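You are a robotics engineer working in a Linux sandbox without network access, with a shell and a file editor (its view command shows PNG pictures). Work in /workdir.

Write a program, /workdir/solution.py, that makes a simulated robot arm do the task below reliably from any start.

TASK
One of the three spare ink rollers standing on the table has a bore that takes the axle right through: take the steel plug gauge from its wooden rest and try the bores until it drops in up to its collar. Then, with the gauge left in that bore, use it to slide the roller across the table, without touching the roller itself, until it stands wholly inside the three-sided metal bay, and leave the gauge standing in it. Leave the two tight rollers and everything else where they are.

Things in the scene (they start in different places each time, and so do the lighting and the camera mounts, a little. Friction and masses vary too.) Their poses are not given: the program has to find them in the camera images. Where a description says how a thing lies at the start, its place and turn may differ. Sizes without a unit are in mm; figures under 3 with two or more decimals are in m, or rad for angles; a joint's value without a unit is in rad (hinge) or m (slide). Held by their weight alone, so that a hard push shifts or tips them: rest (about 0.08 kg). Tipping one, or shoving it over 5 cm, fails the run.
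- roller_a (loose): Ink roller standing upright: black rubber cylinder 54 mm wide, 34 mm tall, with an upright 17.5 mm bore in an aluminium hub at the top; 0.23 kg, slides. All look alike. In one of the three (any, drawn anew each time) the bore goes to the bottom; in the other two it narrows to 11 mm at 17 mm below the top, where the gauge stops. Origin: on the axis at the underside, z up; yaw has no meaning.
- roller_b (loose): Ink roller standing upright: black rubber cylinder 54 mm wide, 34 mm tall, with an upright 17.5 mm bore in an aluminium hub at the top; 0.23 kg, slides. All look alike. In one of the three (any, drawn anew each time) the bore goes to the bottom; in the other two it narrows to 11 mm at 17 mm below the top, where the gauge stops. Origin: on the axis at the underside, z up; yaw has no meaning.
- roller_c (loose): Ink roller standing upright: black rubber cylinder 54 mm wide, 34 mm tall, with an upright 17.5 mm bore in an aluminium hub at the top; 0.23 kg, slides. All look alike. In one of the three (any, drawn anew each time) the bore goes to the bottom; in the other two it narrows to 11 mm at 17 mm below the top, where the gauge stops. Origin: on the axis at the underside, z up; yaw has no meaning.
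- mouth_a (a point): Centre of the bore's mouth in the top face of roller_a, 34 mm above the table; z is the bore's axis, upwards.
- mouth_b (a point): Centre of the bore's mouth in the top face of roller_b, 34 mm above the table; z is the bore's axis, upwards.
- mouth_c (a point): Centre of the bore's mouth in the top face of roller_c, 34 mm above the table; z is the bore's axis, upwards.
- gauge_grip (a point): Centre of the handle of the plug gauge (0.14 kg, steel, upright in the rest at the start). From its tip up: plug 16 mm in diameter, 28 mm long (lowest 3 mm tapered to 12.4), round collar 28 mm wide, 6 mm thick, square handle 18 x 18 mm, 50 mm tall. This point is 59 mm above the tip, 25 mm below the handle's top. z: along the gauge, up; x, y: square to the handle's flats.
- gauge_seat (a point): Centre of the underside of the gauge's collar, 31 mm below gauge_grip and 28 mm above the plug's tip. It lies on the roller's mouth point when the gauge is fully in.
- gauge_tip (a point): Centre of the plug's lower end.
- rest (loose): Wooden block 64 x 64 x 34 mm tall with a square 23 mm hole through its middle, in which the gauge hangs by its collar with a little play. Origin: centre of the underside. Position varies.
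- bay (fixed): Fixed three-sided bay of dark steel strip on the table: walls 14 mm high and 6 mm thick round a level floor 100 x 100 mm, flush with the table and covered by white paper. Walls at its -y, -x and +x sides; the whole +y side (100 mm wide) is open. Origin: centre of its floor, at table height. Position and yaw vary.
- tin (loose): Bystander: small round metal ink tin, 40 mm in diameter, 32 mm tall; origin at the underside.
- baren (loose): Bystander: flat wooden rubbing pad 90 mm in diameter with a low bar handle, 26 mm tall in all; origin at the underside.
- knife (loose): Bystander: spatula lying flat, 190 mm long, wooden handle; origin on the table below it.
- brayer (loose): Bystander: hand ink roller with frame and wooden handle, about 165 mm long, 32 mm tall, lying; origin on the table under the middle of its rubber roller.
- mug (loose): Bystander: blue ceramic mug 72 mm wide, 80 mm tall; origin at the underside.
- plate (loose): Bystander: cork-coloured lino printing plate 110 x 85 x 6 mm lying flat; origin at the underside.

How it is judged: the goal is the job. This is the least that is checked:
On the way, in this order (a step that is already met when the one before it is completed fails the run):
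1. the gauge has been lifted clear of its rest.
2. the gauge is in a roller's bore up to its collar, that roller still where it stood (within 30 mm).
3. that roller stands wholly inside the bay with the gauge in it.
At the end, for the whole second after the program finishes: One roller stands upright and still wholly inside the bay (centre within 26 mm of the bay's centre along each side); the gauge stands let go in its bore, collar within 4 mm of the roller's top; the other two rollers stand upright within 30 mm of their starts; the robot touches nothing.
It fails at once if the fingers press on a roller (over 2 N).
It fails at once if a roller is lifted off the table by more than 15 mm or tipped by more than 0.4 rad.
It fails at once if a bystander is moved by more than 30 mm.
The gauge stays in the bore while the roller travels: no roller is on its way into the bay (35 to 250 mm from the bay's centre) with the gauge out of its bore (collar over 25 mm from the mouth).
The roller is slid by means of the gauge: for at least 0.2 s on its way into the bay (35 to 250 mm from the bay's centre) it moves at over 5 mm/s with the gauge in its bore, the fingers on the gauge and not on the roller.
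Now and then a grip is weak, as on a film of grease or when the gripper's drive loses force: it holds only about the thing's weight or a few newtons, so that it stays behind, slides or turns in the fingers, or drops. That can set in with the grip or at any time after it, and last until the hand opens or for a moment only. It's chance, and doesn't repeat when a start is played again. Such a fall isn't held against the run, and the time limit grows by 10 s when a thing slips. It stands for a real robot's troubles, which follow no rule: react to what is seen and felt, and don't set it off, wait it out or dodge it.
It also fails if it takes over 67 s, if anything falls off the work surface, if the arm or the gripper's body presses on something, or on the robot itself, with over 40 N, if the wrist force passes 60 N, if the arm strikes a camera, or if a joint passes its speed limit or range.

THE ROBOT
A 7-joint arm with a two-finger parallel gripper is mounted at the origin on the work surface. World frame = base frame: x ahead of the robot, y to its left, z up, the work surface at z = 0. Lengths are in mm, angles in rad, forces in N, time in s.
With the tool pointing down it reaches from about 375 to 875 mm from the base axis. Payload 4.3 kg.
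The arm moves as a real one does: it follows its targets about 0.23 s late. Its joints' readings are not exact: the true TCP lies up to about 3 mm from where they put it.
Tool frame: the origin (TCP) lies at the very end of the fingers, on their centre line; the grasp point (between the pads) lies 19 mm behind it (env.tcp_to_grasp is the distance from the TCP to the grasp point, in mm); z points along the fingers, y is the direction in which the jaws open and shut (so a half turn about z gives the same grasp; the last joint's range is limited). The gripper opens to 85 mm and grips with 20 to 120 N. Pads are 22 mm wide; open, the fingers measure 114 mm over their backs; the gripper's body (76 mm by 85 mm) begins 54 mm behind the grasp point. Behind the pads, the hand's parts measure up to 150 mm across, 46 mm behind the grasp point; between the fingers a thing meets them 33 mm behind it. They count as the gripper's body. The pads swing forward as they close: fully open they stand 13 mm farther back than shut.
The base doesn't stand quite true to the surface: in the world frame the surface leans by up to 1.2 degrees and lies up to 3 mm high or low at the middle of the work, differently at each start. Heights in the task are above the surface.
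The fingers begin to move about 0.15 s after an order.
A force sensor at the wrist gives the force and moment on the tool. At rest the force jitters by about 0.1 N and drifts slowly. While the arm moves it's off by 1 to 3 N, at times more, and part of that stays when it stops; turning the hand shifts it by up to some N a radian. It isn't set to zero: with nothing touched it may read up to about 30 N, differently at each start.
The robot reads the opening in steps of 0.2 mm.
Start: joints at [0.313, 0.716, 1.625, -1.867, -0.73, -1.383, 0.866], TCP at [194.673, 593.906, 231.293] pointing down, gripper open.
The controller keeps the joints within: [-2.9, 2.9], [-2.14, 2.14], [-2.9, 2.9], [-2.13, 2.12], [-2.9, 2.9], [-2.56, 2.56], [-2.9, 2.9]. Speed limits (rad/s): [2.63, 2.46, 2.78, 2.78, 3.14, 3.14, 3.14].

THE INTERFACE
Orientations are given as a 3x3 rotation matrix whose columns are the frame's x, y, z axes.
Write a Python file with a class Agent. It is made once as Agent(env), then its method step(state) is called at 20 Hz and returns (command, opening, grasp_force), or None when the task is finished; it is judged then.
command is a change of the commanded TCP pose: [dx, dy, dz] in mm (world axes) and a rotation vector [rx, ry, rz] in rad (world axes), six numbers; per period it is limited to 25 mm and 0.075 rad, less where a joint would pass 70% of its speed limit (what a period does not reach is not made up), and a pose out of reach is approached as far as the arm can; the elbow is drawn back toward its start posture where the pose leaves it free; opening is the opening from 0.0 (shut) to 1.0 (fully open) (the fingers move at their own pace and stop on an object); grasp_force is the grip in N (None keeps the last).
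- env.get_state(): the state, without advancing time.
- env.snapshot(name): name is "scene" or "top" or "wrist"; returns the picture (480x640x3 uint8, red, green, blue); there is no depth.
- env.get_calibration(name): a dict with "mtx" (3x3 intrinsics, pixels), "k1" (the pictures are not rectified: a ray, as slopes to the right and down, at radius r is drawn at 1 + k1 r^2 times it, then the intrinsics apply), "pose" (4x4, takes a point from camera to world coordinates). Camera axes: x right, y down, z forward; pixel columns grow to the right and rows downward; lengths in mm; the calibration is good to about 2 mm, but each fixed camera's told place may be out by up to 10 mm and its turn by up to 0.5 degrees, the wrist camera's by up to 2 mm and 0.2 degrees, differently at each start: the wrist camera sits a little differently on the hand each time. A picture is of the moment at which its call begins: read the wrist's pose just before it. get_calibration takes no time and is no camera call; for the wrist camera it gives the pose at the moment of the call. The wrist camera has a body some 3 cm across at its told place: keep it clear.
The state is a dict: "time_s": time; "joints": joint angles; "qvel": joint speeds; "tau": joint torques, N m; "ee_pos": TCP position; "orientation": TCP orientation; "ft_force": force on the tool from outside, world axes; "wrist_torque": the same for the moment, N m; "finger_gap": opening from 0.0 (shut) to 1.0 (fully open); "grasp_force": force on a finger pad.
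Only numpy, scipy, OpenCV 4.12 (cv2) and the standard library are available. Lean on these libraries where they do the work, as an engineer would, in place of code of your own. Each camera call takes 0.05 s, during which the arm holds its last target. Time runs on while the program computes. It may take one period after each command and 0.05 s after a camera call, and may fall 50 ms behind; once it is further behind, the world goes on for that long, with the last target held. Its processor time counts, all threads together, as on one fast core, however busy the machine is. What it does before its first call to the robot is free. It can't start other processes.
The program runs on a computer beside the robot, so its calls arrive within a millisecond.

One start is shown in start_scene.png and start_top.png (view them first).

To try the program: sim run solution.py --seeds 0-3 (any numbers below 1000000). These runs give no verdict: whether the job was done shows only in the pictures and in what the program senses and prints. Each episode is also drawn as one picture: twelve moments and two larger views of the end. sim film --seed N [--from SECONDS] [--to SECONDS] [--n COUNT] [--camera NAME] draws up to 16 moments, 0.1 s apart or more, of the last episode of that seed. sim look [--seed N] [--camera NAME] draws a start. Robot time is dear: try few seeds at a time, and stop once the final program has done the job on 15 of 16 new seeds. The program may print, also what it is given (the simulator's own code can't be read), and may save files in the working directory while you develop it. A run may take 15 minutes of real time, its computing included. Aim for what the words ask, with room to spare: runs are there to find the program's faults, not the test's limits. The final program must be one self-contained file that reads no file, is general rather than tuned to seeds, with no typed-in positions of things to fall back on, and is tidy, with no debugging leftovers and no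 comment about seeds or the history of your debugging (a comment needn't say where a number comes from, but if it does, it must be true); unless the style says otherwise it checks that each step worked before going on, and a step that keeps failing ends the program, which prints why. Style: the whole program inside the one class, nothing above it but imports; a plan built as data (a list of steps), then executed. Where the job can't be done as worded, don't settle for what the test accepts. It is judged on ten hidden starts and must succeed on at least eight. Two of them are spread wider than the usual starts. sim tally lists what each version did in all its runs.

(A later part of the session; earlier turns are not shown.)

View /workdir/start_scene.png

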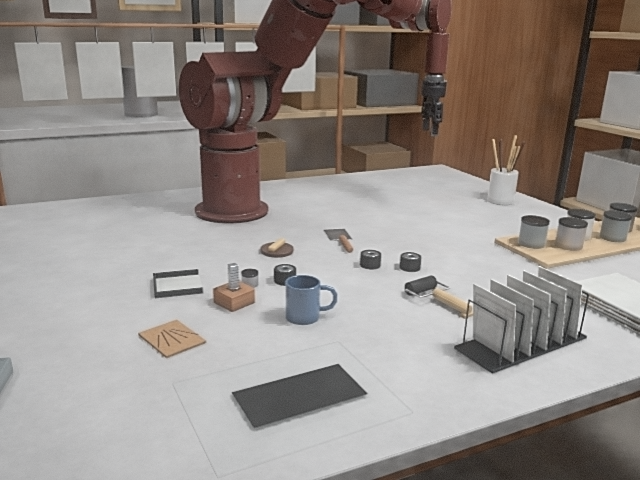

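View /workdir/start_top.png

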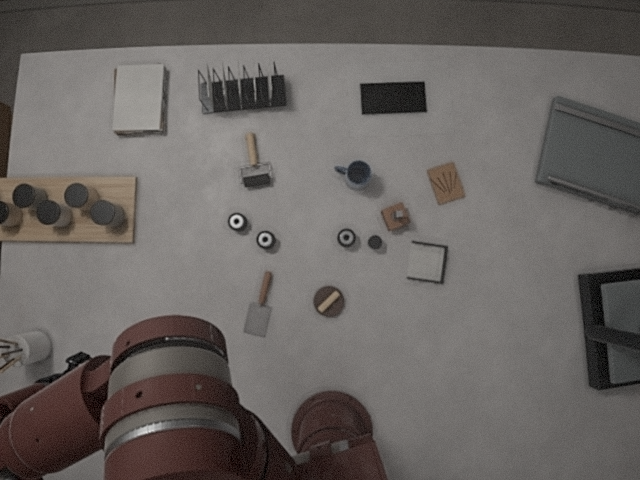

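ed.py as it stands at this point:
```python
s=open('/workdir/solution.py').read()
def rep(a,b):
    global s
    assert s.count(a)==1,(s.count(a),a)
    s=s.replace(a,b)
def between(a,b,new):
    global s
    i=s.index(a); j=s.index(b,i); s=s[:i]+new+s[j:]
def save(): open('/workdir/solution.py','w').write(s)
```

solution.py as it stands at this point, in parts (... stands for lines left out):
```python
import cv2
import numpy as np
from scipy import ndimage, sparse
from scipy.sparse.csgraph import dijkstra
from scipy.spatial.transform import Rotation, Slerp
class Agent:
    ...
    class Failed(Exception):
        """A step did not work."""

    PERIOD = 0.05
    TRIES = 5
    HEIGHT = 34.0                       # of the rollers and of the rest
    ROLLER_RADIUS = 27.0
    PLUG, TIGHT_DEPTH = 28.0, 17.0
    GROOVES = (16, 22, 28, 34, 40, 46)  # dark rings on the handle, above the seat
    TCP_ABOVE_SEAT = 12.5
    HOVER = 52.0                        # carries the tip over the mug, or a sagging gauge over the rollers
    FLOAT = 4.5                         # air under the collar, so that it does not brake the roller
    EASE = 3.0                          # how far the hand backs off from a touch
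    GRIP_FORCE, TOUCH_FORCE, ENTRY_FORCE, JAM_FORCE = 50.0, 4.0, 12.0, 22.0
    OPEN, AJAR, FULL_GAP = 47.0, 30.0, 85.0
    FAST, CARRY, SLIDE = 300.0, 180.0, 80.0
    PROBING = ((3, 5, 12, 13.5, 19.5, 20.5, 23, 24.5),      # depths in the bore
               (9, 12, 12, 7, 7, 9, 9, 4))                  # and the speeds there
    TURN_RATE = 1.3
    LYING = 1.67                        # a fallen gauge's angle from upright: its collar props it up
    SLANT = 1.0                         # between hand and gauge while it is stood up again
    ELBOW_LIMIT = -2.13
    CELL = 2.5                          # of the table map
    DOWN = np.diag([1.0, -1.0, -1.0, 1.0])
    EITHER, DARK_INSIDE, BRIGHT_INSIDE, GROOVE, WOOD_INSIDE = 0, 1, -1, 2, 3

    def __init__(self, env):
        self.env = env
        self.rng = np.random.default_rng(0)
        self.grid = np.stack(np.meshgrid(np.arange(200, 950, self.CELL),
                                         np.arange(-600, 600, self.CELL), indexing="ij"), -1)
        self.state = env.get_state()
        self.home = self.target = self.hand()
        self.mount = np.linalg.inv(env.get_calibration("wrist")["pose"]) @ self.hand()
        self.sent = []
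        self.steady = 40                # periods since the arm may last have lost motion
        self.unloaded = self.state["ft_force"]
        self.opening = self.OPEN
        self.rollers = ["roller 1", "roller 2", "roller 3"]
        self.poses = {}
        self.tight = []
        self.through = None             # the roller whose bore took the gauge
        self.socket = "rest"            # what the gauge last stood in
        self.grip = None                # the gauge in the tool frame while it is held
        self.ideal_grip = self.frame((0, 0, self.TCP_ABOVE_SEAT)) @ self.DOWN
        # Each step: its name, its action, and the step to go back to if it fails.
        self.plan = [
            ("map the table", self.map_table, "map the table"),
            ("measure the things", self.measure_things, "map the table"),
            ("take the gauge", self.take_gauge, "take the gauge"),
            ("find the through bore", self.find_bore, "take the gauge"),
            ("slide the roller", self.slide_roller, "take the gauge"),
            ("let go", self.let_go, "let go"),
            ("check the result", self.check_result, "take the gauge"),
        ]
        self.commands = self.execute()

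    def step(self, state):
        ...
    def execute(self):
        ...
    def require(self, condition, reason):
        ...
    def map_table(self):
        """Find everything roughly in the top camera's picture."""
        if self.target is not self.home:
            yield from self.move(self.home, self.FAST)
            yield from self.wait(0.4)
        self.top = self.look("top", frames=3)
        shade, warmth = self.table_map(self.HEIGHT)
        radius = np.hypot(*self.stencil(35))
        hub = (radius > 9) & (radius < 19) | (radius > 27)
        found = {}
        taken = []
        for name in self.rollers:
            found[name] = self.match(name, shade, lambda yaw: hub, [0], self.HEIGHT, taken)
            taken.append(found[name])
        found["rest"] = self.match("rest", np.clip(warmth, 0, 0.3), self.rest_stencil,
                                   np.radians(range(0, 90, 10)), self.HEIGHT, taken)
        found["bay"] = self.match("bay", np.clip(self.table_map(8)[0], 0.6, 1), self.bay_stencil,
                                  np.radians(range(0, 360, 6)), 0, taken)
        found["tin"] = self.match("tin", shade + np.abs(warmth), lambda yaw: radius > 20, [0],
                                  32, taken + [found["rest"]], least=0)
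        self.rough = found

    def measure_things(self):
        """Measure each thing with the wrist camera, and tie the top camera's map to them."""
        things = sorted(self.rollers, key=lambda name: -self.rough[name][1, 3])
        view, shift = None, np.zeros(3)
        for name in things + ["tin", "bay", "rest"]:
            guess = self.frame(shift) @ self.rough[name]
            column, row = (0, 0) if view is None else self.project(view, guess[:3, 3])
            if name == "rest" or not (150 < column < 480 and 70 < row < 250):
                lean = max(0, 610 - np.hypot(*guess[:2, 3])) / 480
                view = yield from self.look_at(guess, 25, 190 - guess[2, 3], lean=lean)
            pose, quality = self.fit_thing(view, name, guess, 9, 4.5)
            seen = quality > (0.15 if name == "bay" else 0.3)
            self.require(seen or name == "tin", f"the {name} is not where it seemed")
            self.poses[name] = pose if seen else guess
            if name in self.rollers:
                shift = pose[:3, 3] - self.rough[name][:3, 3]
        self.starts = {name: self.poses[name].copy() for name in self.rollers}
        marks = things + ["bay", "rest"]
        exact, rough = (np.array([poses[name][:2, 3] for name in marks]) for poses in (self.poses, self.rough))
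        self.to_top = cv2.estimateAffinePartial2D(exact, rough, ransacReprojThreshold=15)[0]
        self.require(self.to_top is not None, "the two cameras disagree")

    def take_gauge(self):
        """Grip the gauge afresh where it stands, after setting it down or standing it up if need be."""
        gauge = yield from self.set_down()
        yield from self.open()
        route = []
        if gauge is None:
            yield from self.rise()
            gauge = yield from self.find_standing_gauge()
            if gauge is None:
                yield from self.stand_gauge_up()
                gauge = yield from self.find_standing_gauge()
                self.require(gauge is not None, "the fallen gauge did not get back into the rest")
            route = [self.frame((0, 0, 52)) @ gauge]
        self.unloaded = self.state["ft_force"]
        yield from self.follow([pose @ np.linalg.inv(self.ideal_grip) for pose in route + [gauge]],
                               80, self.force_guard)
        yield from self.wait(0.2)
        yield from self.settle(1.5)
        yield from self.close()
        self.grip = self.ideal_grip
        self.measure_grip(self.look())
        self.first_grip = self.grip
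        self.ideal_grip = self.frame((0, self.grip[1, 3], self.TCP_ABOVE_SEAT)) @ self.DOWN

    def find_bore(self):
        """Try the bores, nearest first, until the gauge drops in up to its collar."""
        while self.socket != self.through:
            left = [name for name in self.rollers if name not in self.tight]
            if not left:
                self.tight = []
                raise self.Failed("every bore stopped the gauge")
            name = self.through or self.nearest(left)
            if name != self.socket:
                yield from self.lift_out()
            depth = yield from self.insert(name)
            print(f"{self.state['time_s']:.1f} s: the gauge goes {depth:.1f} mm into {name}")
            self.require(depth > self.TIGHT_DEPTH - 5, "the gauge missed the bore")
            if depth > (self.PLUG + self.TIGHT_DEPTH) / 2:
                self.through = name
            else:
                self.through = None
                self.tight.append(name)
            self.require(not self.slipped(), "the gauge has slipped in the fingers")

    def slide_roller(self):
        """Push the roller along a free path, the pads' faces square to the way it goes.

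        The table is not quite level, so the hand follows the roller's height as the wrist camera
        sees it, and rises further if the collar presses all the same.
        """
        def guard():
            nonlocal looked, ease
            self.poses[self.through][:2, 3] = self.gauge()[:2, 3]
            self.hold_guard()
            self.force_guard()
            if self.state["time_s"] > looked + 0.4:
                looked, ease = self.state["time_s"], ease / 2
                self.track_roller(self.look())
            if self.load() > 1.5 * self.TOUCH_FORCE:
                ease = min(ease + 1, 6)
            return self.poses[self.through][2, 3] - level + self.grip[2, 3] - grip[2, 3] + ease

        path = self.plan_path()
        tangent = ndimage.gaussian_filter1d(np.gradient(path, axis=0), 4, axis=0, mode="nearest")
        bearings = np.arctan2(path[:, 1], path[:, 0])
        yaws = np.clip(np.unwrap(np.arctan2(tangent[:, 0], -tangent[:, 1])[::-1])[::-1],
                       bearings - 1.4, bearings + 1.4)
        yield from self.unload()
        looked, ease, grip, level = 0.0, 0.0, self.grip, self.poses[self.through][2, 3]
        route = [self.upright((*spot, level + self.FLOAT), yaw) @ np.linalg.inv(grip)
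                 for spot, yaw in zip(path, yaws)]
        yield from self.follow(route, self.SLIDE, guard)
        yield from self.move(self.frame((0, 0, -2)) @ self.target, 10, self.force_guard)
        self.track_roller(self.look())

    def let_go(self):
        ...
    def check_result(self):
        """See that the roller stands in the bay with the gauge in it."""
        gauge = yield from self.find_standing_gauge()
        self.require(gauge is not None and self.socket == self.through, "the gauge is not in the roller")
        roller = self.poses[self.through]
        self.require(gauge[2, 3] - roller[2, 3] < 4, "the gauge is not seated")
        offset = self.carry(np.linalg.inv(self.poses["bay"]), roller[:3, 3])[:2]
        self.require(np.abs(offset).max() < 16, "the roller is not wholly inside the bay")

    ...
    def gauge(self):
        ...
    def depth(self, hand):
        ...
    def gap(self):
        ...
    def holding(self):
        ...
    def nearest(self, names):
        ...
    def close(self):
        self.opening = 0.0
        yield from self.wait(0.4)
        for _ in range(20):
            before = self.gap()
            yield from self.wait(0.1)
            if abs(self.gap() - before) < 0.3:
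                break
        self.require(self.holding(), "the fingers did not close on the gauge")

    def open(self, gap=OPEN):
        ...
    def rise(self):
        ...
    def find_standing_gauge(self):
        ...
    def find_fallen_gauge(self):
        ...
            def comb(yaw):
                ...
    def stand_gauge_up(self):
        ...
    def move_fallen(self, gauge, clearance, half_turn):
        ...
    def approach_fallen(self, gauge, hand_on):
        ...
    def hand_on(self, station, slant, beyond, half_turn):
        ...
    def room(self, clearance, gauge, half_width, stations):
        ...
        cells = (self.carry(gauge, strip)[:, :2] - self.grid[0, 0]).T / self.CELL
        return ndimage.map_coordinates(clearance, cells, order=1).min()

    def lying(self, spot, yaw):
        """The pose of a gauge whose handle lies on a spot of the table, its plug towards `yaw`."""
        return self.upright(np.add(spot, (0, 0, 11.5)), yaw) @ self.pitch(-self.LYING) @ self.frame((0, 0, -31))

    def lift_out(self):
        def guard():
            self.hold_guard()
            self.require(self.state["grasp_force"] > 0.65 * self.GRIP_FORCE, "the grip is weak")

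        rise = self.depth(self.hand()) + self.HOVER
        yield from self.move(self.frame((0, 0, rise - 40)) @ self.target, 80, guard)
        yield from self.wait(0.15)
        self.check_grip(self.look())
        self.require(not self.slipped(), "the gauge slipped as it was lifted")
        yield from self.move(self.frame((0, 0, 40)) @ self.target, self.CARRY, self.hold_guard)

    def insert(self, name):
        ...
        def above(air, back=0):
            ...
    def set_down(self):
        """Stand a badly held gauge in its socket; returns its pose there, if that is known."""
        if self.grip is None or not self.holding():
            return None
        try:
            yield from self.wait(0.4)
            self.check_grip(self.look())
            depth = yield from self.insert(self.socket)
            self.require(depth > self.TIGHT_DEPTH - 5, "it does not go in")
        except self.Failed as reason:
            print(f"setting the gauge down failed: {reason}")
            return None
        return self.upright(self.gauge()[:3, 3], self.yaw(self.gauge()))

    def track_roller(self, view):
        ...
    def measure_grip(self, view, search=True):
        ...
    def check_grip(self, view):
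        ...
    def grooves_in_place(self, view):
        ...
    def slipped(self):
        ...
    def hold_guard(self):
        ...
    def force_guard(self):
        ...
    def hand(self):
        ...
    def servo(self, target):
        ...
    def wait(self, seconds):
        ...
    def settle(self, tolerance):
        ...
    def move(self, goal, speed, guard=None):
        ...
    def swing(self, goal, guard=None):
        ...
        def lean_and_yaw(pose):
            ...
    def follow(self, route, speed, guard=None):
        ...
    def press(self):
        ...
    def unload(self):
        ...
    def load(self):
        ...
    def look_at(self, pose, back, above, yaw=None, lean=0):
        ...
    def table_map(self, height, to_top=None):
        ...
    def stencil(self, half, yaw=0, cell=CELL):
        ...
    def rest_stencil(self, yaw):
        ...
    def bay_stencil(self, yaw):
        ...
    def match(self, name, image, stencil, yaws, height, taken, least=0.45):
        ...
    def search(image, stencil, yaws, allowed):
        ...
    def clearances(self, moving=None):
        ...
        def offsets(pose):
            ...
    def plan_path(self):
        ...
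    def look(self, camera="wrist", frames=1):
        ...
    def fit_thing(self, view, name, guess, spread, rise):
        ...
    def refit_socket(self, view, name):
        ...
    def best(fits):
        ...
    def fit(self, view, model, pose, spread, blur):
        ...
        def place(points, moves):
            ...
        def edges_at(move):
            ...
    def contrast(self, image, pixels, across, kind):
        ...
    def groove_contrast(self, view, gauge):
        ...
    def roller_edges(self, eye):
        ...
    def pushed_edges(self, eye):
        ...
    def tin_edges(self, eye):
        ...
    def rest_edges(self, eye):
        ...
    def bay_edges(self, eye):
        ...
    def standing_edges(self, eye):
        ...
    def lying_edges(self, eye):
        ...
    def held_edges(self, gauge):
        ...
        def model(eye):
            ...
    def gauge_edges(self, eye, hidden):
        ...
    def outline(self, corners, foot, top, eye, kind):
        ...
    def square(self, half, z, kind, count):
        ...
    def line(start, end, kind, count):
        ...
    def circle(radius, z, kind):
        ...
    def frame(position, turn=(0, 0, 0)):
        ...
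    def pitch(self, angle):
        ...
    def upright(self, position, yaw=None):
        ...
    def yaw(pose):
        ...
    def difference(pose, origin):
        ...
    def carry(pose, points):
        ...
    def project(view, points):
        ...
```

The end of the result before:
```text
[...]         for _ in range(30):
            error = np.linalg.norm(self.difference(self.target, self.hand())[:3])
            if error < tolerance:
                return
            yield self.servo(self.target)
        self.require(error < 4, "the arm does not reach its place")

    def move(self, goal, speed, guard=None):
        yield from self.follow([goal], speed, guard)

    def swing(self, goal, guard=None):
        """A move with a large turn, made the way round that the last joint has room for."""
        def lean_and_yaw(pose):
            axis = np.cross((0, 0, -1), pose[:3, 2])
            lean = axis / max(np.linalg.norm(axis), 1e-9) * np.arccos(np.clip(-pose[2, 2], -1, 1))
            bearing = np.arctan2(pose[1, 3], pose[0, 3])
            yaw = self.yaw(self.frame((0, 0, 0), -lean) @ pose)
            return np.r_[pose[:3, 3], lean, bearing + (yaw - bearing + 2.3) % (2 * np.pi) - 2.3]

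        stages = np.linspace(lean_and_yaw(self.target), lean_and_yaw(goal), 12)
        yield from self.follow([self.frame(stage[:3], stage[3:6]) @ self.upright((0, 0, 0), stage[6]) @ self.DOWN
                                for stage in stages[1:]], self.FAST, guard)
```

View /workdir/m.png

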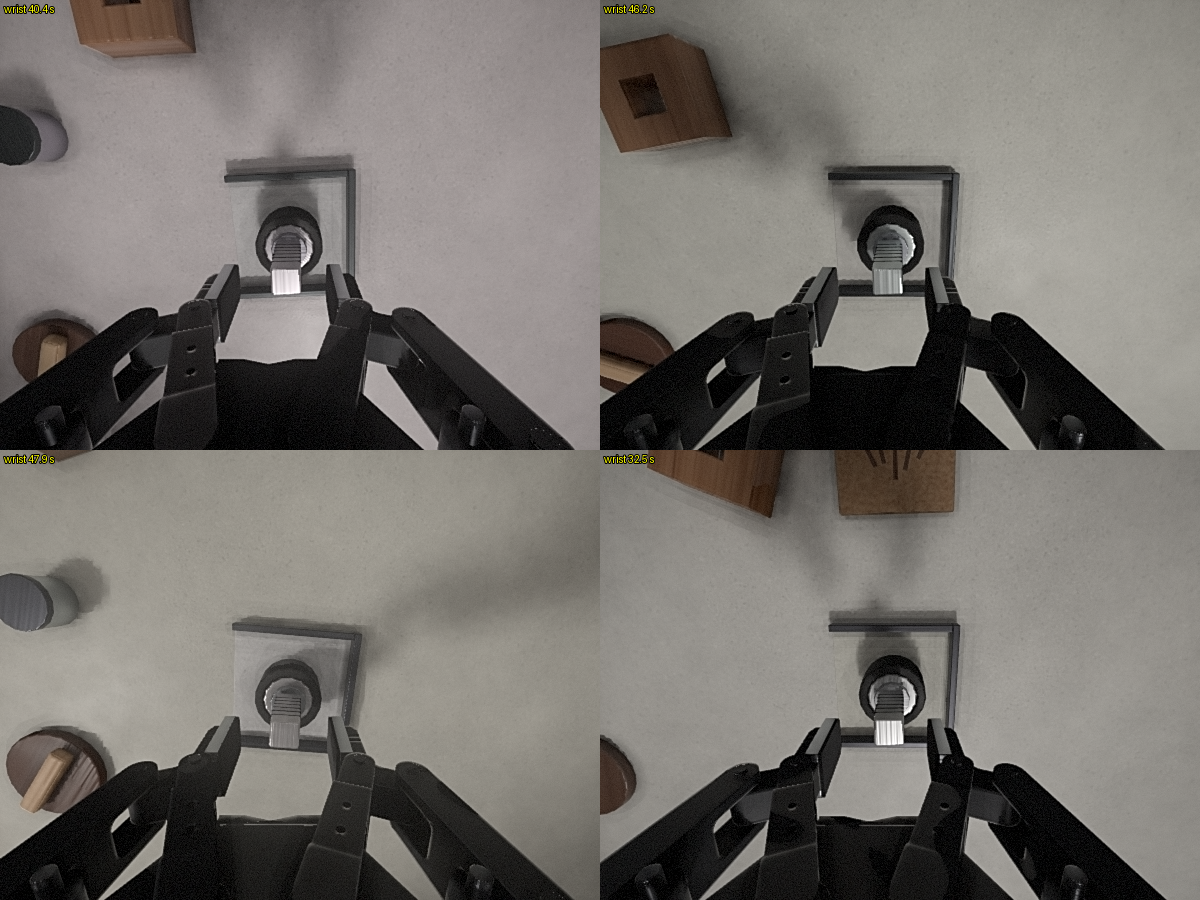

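```bash
cd /workdir; python3 - <<'E'
from ed import *
rep('''        yield from self.move(self.frame((0, 0, -2)) @ self.target, 10, self.force_guard)
        self.track_roller(self.look())

''','''        yield from self.wait(0.4)
        self.track_roller(self.look())

    def seat_gauge(self):
        if self.load() < self.TOUCH_FORCE:
            self.unloaded = self.state["ft_force"]
        depth = yield from self.press()
        self.require(depth > self.THROUGH_DEPTH, "the gauge stops short of its collar")

''')
rep('''            ("let go", self''','''            ("seat the gauge", self.seat_gauge, "take the gauge"),
            ("let go", self''')
rep("    PLUG, TIGHT_DEPTH = 28.0, 17.0\n","    PLUG, TIGHT_DEPTH = 28.0, 17.0\n    ENTERED_DEPTH, THROUGH_DEPTH = 12.0, 22.5       # beyond these the plug is in a bore, and right in\n")
rep("depth > (self.PLUG + self.TIGHT_DEPTH) / 2","depth > self.THROUGH_DEPTH")
rep('depth > self.TIGHT_DEPTH - 5, "the gauge missed','depth > self.ENTERED_DEPTH, "the gauge missed')
rep('depth > self.TIGHT_DEPTH - 5, "it does','depth > self.ENTERED_DEPTH, "it does')
rep('''        roller = self.poses[self.through]
        self.require(gauge[2, 3] - roller[2, 3] < 4, "the gauge is not seated")
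        offset = self.carry(np.linalg.inv(self.poses["bay"]), roller[:3, 3])[:2]
''','''        offset = self.carry(np.linalg.inv(self.poses["bay"]), self.poses[self.through][:3, 3])[:2]
''')
rep('''        self.poses = {}
        self.tight''','''        self.top = None                 # the top camera's view of the untouched table
        self.rough = {}                 # poses as the top camera gives them
        self.to_top = None              # takes a place on the table to where the top camera puts it
        self.poses = {}                 # poses as the wrist camera last measured them
        self.starts = {}                # where the rollers stand in the top view
        self.tight''')
rep('''        self.ideal_grip = self.frame((0, 0, self.TCP''','''        self.first_grip = None          # the same just after the fingers closed
        self.ideal_grip = self.frame((0, 0, self.TCP''')
rep('''        self.sent = []
''','''        self.sent = []                  # recent commands and their times
''')
rep('''        self.unloaded = self.state["ft_force"]
        self.opening = self.OPEN''','''        self.unloaded = self.state["ft_force"]      # the force reading with nothing touched
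        self.opening = self.OPEN''')
rep("        found = {}\n        taken = []\n","        found, taken = self.rough, []\n")
rep("        self.rough = found\n","")
rep('''self.require(seen or name == "tin", f"the {name} is not where it seemed")''','''self.require(seen or name == "tin", f"the wrist camera does not find {name}")''')
rep("    def lift_out(self):\n","    def lift_out(self):\n        \"\"\"Lift the gauge just clear of its socket, see that it came along, then lift it higher.\"\"\"\n")
rep("    EITHER, DARK_INSIDE, BRIGHT_INSIDE, GROOVE, WOOD_INSIDE = 0, 1, -1, 2, 3","    EITHER, DARK_INSIDE, BRIGHT_INSIDE, GROOVE, WOOD_INSIDE = 0, 1, -1, 2, 3      # kinds of edge")
rep("FAST, CARRY, SLIDE = 300.0, 180.0, 80.0","FAST, CARRY, SLIDE = 300.0, 180.0, 80.0         # speeds")
rep("OPEN, AJAR, FULL_GAP = 47.0, 30.0, 85.0","OPEN, AJAR, FULL_GAP = 47.0, 30.0, 85.0         # gaps between the pads")
save()
E
sed -n '/^    def follow/,$p' solution.py | head -150; awk 'length>118' solution.py; sim run solution.py --seeds 100-103
```

```text
    def follow(self, route, speed, guard=None):
        """Run through poses with a soft start and stop; a guard may stop or raise the hand."""
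        route = np.array([self.target, *route])
        steps = np.array([self.difference(b, a) for a, b in zip(route, route[1:])])
        times = np.maximum(np.linalg.norm(steps[:, :3], axis=1) / speed,
                           np.linalg.norm(steps[:, 3:], axis=1) / self.TURN_RATE)
        times = np.r_[0, np.cumsum(times + 1e-6)]
        rates = np.convolve(np.ones(int(times[-1] / self.PERIOD) + 1), np.ones(6))
        turns = Slerp(times, Rotation.from_matrix(route[:, :3, :3]))
        for time in np.cumsum(rates) / rates.sum() * times[-1]:
            try:
                rise = guard and guard() or 0
            except self.Failed:
                yield self.servo(self.frame((0, 0, self.EASE)) @ self.hand())
                raise
            place = [np.interp(time, times, route[:, axis, 3]) for axis in range(3)]
            yield self.servo(self.frame(np.add(place, (0, 0, rise)), turns(time).as_rotvec()))

    def press(self):
        """Lower the gauge into its socket to a touch; returns how deep its tip then is.

        It creeps where a stop is to be expected, and presses harder at the mouth, so that the
        taper can centre the plug.
        """
        while self.load() < (self.ENTRY_FORCE if self.depth(self.hand()) < 8 else self.TOUCH_FORCE):
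            self.hold_guard()
            aim = self.depth(self.target)
            self.require(aim < self.PLUG + 10, "the gauge met nothing")
            yield self.servo(self.frame((0, 0, -np.interp(aim, *self.PROBING) * self.PERIOD)) @ self.target)
        yield self.servo(self.frame((0, 0, self.hand()[2, 3] + self.EASE - self.target[2, 3])) @ self.target)
        self.check_grip(self.look())
        return self.depth(self.hand())

    def unload(self):
        """Take the weight off the collar, with a brief overshoot to break the joints' friction."""
        floating = self.frame((0, 0, self.hand()[2, 3] + self.EASE - self.target[2, 3])) @ self.target
        for _ in range(15):
            if self.load() < self.TOUCH_FORCE:
                break
            yield self.servo(self.frame((0, 0, 2)) @ floating)
        yield self.servo(floating)

    def load(self):
        return self.state["ft_force"][2] - self.unloaded[2]

    def look_at(self, pose, back, above, yaw=None, lean=0):
        """A wrist picture from above a thing; leaning outward keeps the elbow off its limit."""
        goal = (self.upright(pose[:3, 3], yaw) @ self.pitch(lean)
                @ self.frame((-back, 0, above)) @ self.DOWN)
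        yield from self.swing(goal)
        yield from self.wait(0.25)
        return self.look()

    # ---- The table map and the roller's path ----

    def table_map(self, height, to_top=None):
        """Brightness and red-blue tint against the bare table, on the grid at a given height."""
        spots = self.grid if to_top is None else self.grid @ to_top[:, :2].T + to_top[:, 2]
        pixels = self.project(self.top, np.dstack([spots, np.full(spots.shape[:2], height)]))
        image = cv2.remap(self.top["image"], pixels, None, cv2.INTER_LINEAR, borderMode=cv2.BORDER_REPLICATE)
        ratio = cv2.GaussianBlur(image, (0, 0), 0.8) / np.maximum(cv2.medianBlur(image.astype(np.uint8), 71), 1)
        shade = ratio.mean(2)
        return np.minimum(shade, 1.2), (ratio[..., 0] - ratio[..., 2]) / (shade + 0.1)

    def stencil(self, half, yaw=0, cell=CELL):
        steps = round(half / cell)
        x, y = np.mgrid[-steps:steps + 1, -steps:steps + 1] * cell
        return x * np.cos(yaw) + y * np.sin(yaw), y * np.cos(yaw) - x * np.sin(yaw)

    def rest_stencil(self, yaw):
        size = np.abs(self.stencil(50, yaw)).max(0)
        return (size > 11) & (size < 33)

    def bay_stencil(self, yaw):
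        x, y = self.stencil(80, yaw)
        return ~((np.maximum(np.abs(x), -y) > 48) & (np.maximum(np.abs(x), -y) < 58) & (y < 50))

    def match(self, name, image, stencil, yaws, height, taken, least=0.45):
        """The pose at which a stencil fits the map best, within reach and clear of taken poses."""
        allowed = np.abs(np.linalg.norm(self.grid, axis=2) - 610) < 265
        for pose in taken:
            allowed &= np.linalg.norm(self.grid - pose[:2, 3], axis=2) > 45
        score, cell, yaw = self.search(image, stencil, yaws, allowed)
        self.require(score > least, f"the top camera shows no {name}")
        return self.upright((*self.grid[cell], height), yaw)

    @staticmethod
    def search(image, stencil, yaws, allowed):
        """The best correlation of a turned stencil with an image: score, cell and yaw."""
        padded = np.pad(image, len(stencil(0)) // 2, mode="edge")
        # A fine checker pattern keeps faint marks on blank areas from correlating well.
        padded = np.float32(padded + 0.06 * np.ptp(image) * (-1) ** np.indices(padded.shape).sum(0))
        found = []
        for yaw in yaws:
            score = cv2.matchTemplate(padded, np.float32(stencil(yaw)), cv2.TM_CCOEFF_NORMED) * allowed
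            found.append((score.max(), np.unravel_index(score.argmax(), score.shape), yaw))
        return max(found)

    def clearances(self, moving=None):
        """Maps of the distance to the nearest thing, and to what may be a thing or a shadow."""
        def offsets(pose):
            return np.moveaxis((self.grid - pose[:2, 3]) @ pose[:2, :2], 2, 0)

        shade, warmth = self.table_map(20, self.to_top)
        warmth = ndimage.gaussian_filter(warmth, 1)
        x, y = offsets(self.poses["bay"])
        wall, from_tin = np.maximum(np.abs(x), -y), np.hypot(*offsets(self.poses["tin"]))
        from_rollers = np.min([np.hypot(*offsets(self.starts[name])) for name in self.rollers], axis=0)
        unknown = ~((wall < 66) & (y < 58) | (from_tin < 26) | (from_rollers < 38))
        rubber = np.median(shade[np.abs(from_rollers - 23) < 2])
        sure = ndimage.binary_opening((warmth > 0.12) | (shade < rubber + 0.05)) & unknown
        sure |= ndimage.binary_dilation(ndimage.binary_opening(warmth < -0.15) & unknown, iterations=6)
        sure |= (wall > 50) & (wall < 56) & (y < 50) | (from_tin < 20)
        sure |= np.abs(offsets(self.poses["rest"])).max(0) < 32
        for name in set(self.rollers) - {moving}:
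            sure |= np.hypot(*offsets(self.poses[name])) < self.ROLLER_RADIUS
        unsure = ndimage.binary_opening(np.abs(shade - 1) > 0.14) & unknown
        return [ndimage.distance_transform_edt(~mask) * self.CELL for mask in (sure, unsure)]

    def plan_path(self):
        """The cheapest way to the bay's centre: short, in easy reach and wide of everything."""
        gap, doubtful_gap = (distance - self.ROLLER_RADIUS for distance in self.clearances(self.through))
        cost = (1 + (np.maximum(np.abs(np.linalg.norm(self.grid, axis=2) - 640) - 150, 0) / 25) ** 2
                + 80 * np.exp(-np.maximum(gap, -15) / 6) + 1.2 * np.exp(-np.maximum(doubtful_gap, 0) / 6))
        cost, spots, gap = cost[::2, ::2], self.grid[::2, ::2].reshape(-1, 2), gap[::2, ::2].ravel()
        cells = np.arange(cost.size).reshape(cost.shape)
        origins = cells[2:-2, 2:-2].ravel()
        hops = [(i, j) for i in range(-2, 3) for j in range(-2, 3) if np.gcd(i, j) == 1]
        ends = np.concatenate([origins + i * cost.shape[1] + j for i, j in hops])
        origins, lengths = np.tile(origins, len(hops)), np.repeat(np.hypot(*np.transpose(hops)), len(origins))
        graph = sparse.csr_matrix((lengths * (cost.flat[origins] + cost.flat[ends]), (origins, ends)),
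                                  (cost.size, cost.size))
        start, goal = self.gauge()[:2, 3], self.poses["bay"][:2, 3]
        cell, last = (np.linalg.norm(spots - spot, axis=1).argmin() for spot in (start, goal))
        onward = dijkstra(graph, indices=last, return_predecessors=True)[1]
        chain = [cell]
        while onward[chain[-1]] >= 0:
            chain.append(onward[chain[-1]])
        self.require(chain[-1] == last and gap[chain[3:]].min(initial=0) > -8, "there is no free way into the bay")
        path = np.vstack([start, spots[chain[1:-1]], goal])
        run = np.r_[0, np.cumsum(np.linalg.norm(np.diff(path, axis=0), axis=1))]
        even = np.linspace(0, run[-1], int(run[-1] / 5) + 2)
        path = np.column_stack([np.interp(even, run, axis) for axis in path.T])
        padded = np.pad(path, ((12, 12), (0, 0)), mode="reflect", reflect_type="odd")
        return ndimage.gaussian_filter1d(padded, 2.5, axis=0)[12:-12]

    # ---- Fitting edge models to pictures ----

    def look(self, camera="wrist", frames=1):
        view = dict(self.env.get_calibration(camera))
                              *(self.line((x, -8, z), (x, 8, z), self.EITHER, 8) for x, z in ((9, 6), (9, 56), (-9, 56))),
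seed 100: ran (41.82 s, 0.17 s of it while the program computed)
  peaks (forces smoothed over 0.04 s; joint_speed as a share of its limit): {'wrist_N': 17.67, 'joint_speed': 0.37}
  printed:
    17.8 s: the gauge goes 16.8 mm into roller 1
    26.3 s: the gauge goes 27.6 mm into roller 2
    40.5 s: done, roller 2 stands in the bay
seed 101: ran (54.35 s, 0.2 s of it while the program computed)
  peaks (forces smoothed over 0.04 s; joint_speed as a share of its limit): {'wrist_N': 38.46, 'joint_speed': 0.38}
  printed:
    18.7 s: the gauge goes 17.5 mm into roller 2
    28.0 s: the gauge goes 27.7 mm into roller 1
    53.0 s: done, roller 1 stands in the bay
seed 102: ran (39.97 s, 0.32 s of it while the program computed)
  peaks (forces smoothed over 0.04 s; joint_speed as a share of its limit): {'wrist_N': 19.36, 'joint_speed': 0.46}
  printed:
    17.9 s: the gauge goes 17.3 mm into roller 1
    26.4 s: the gauge goes 27.1 mm into roller 2
    38.6 s: done, roller 2 stands in the bay
seed 103: ran (51.79 s, 0.29 s of it while the program computed)
  peaks (forces smoothed over 0.04 s; joint_speed as a share of its limit): {'wrist_N': 36.73, 'joint_speed': 0.34}
  printed:
    17.7 s: the gauge goes 17.5 mm into roller 1
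    26.5 s: the gauge goes 28.8 mm into roller 2
    50.4 s: done, roller 2 stands in the bay
seed 100 drawn, picture: /workdir/pics/film_31_100.png
seed 101 drawn, picture: /workdir/pics/film_31_101.png
seed 102 drawn, picture: /workdir/pics/film_31_102.png
seed 103 drawn, picture: /workdir/pics/film_31_103.png
4 run
```

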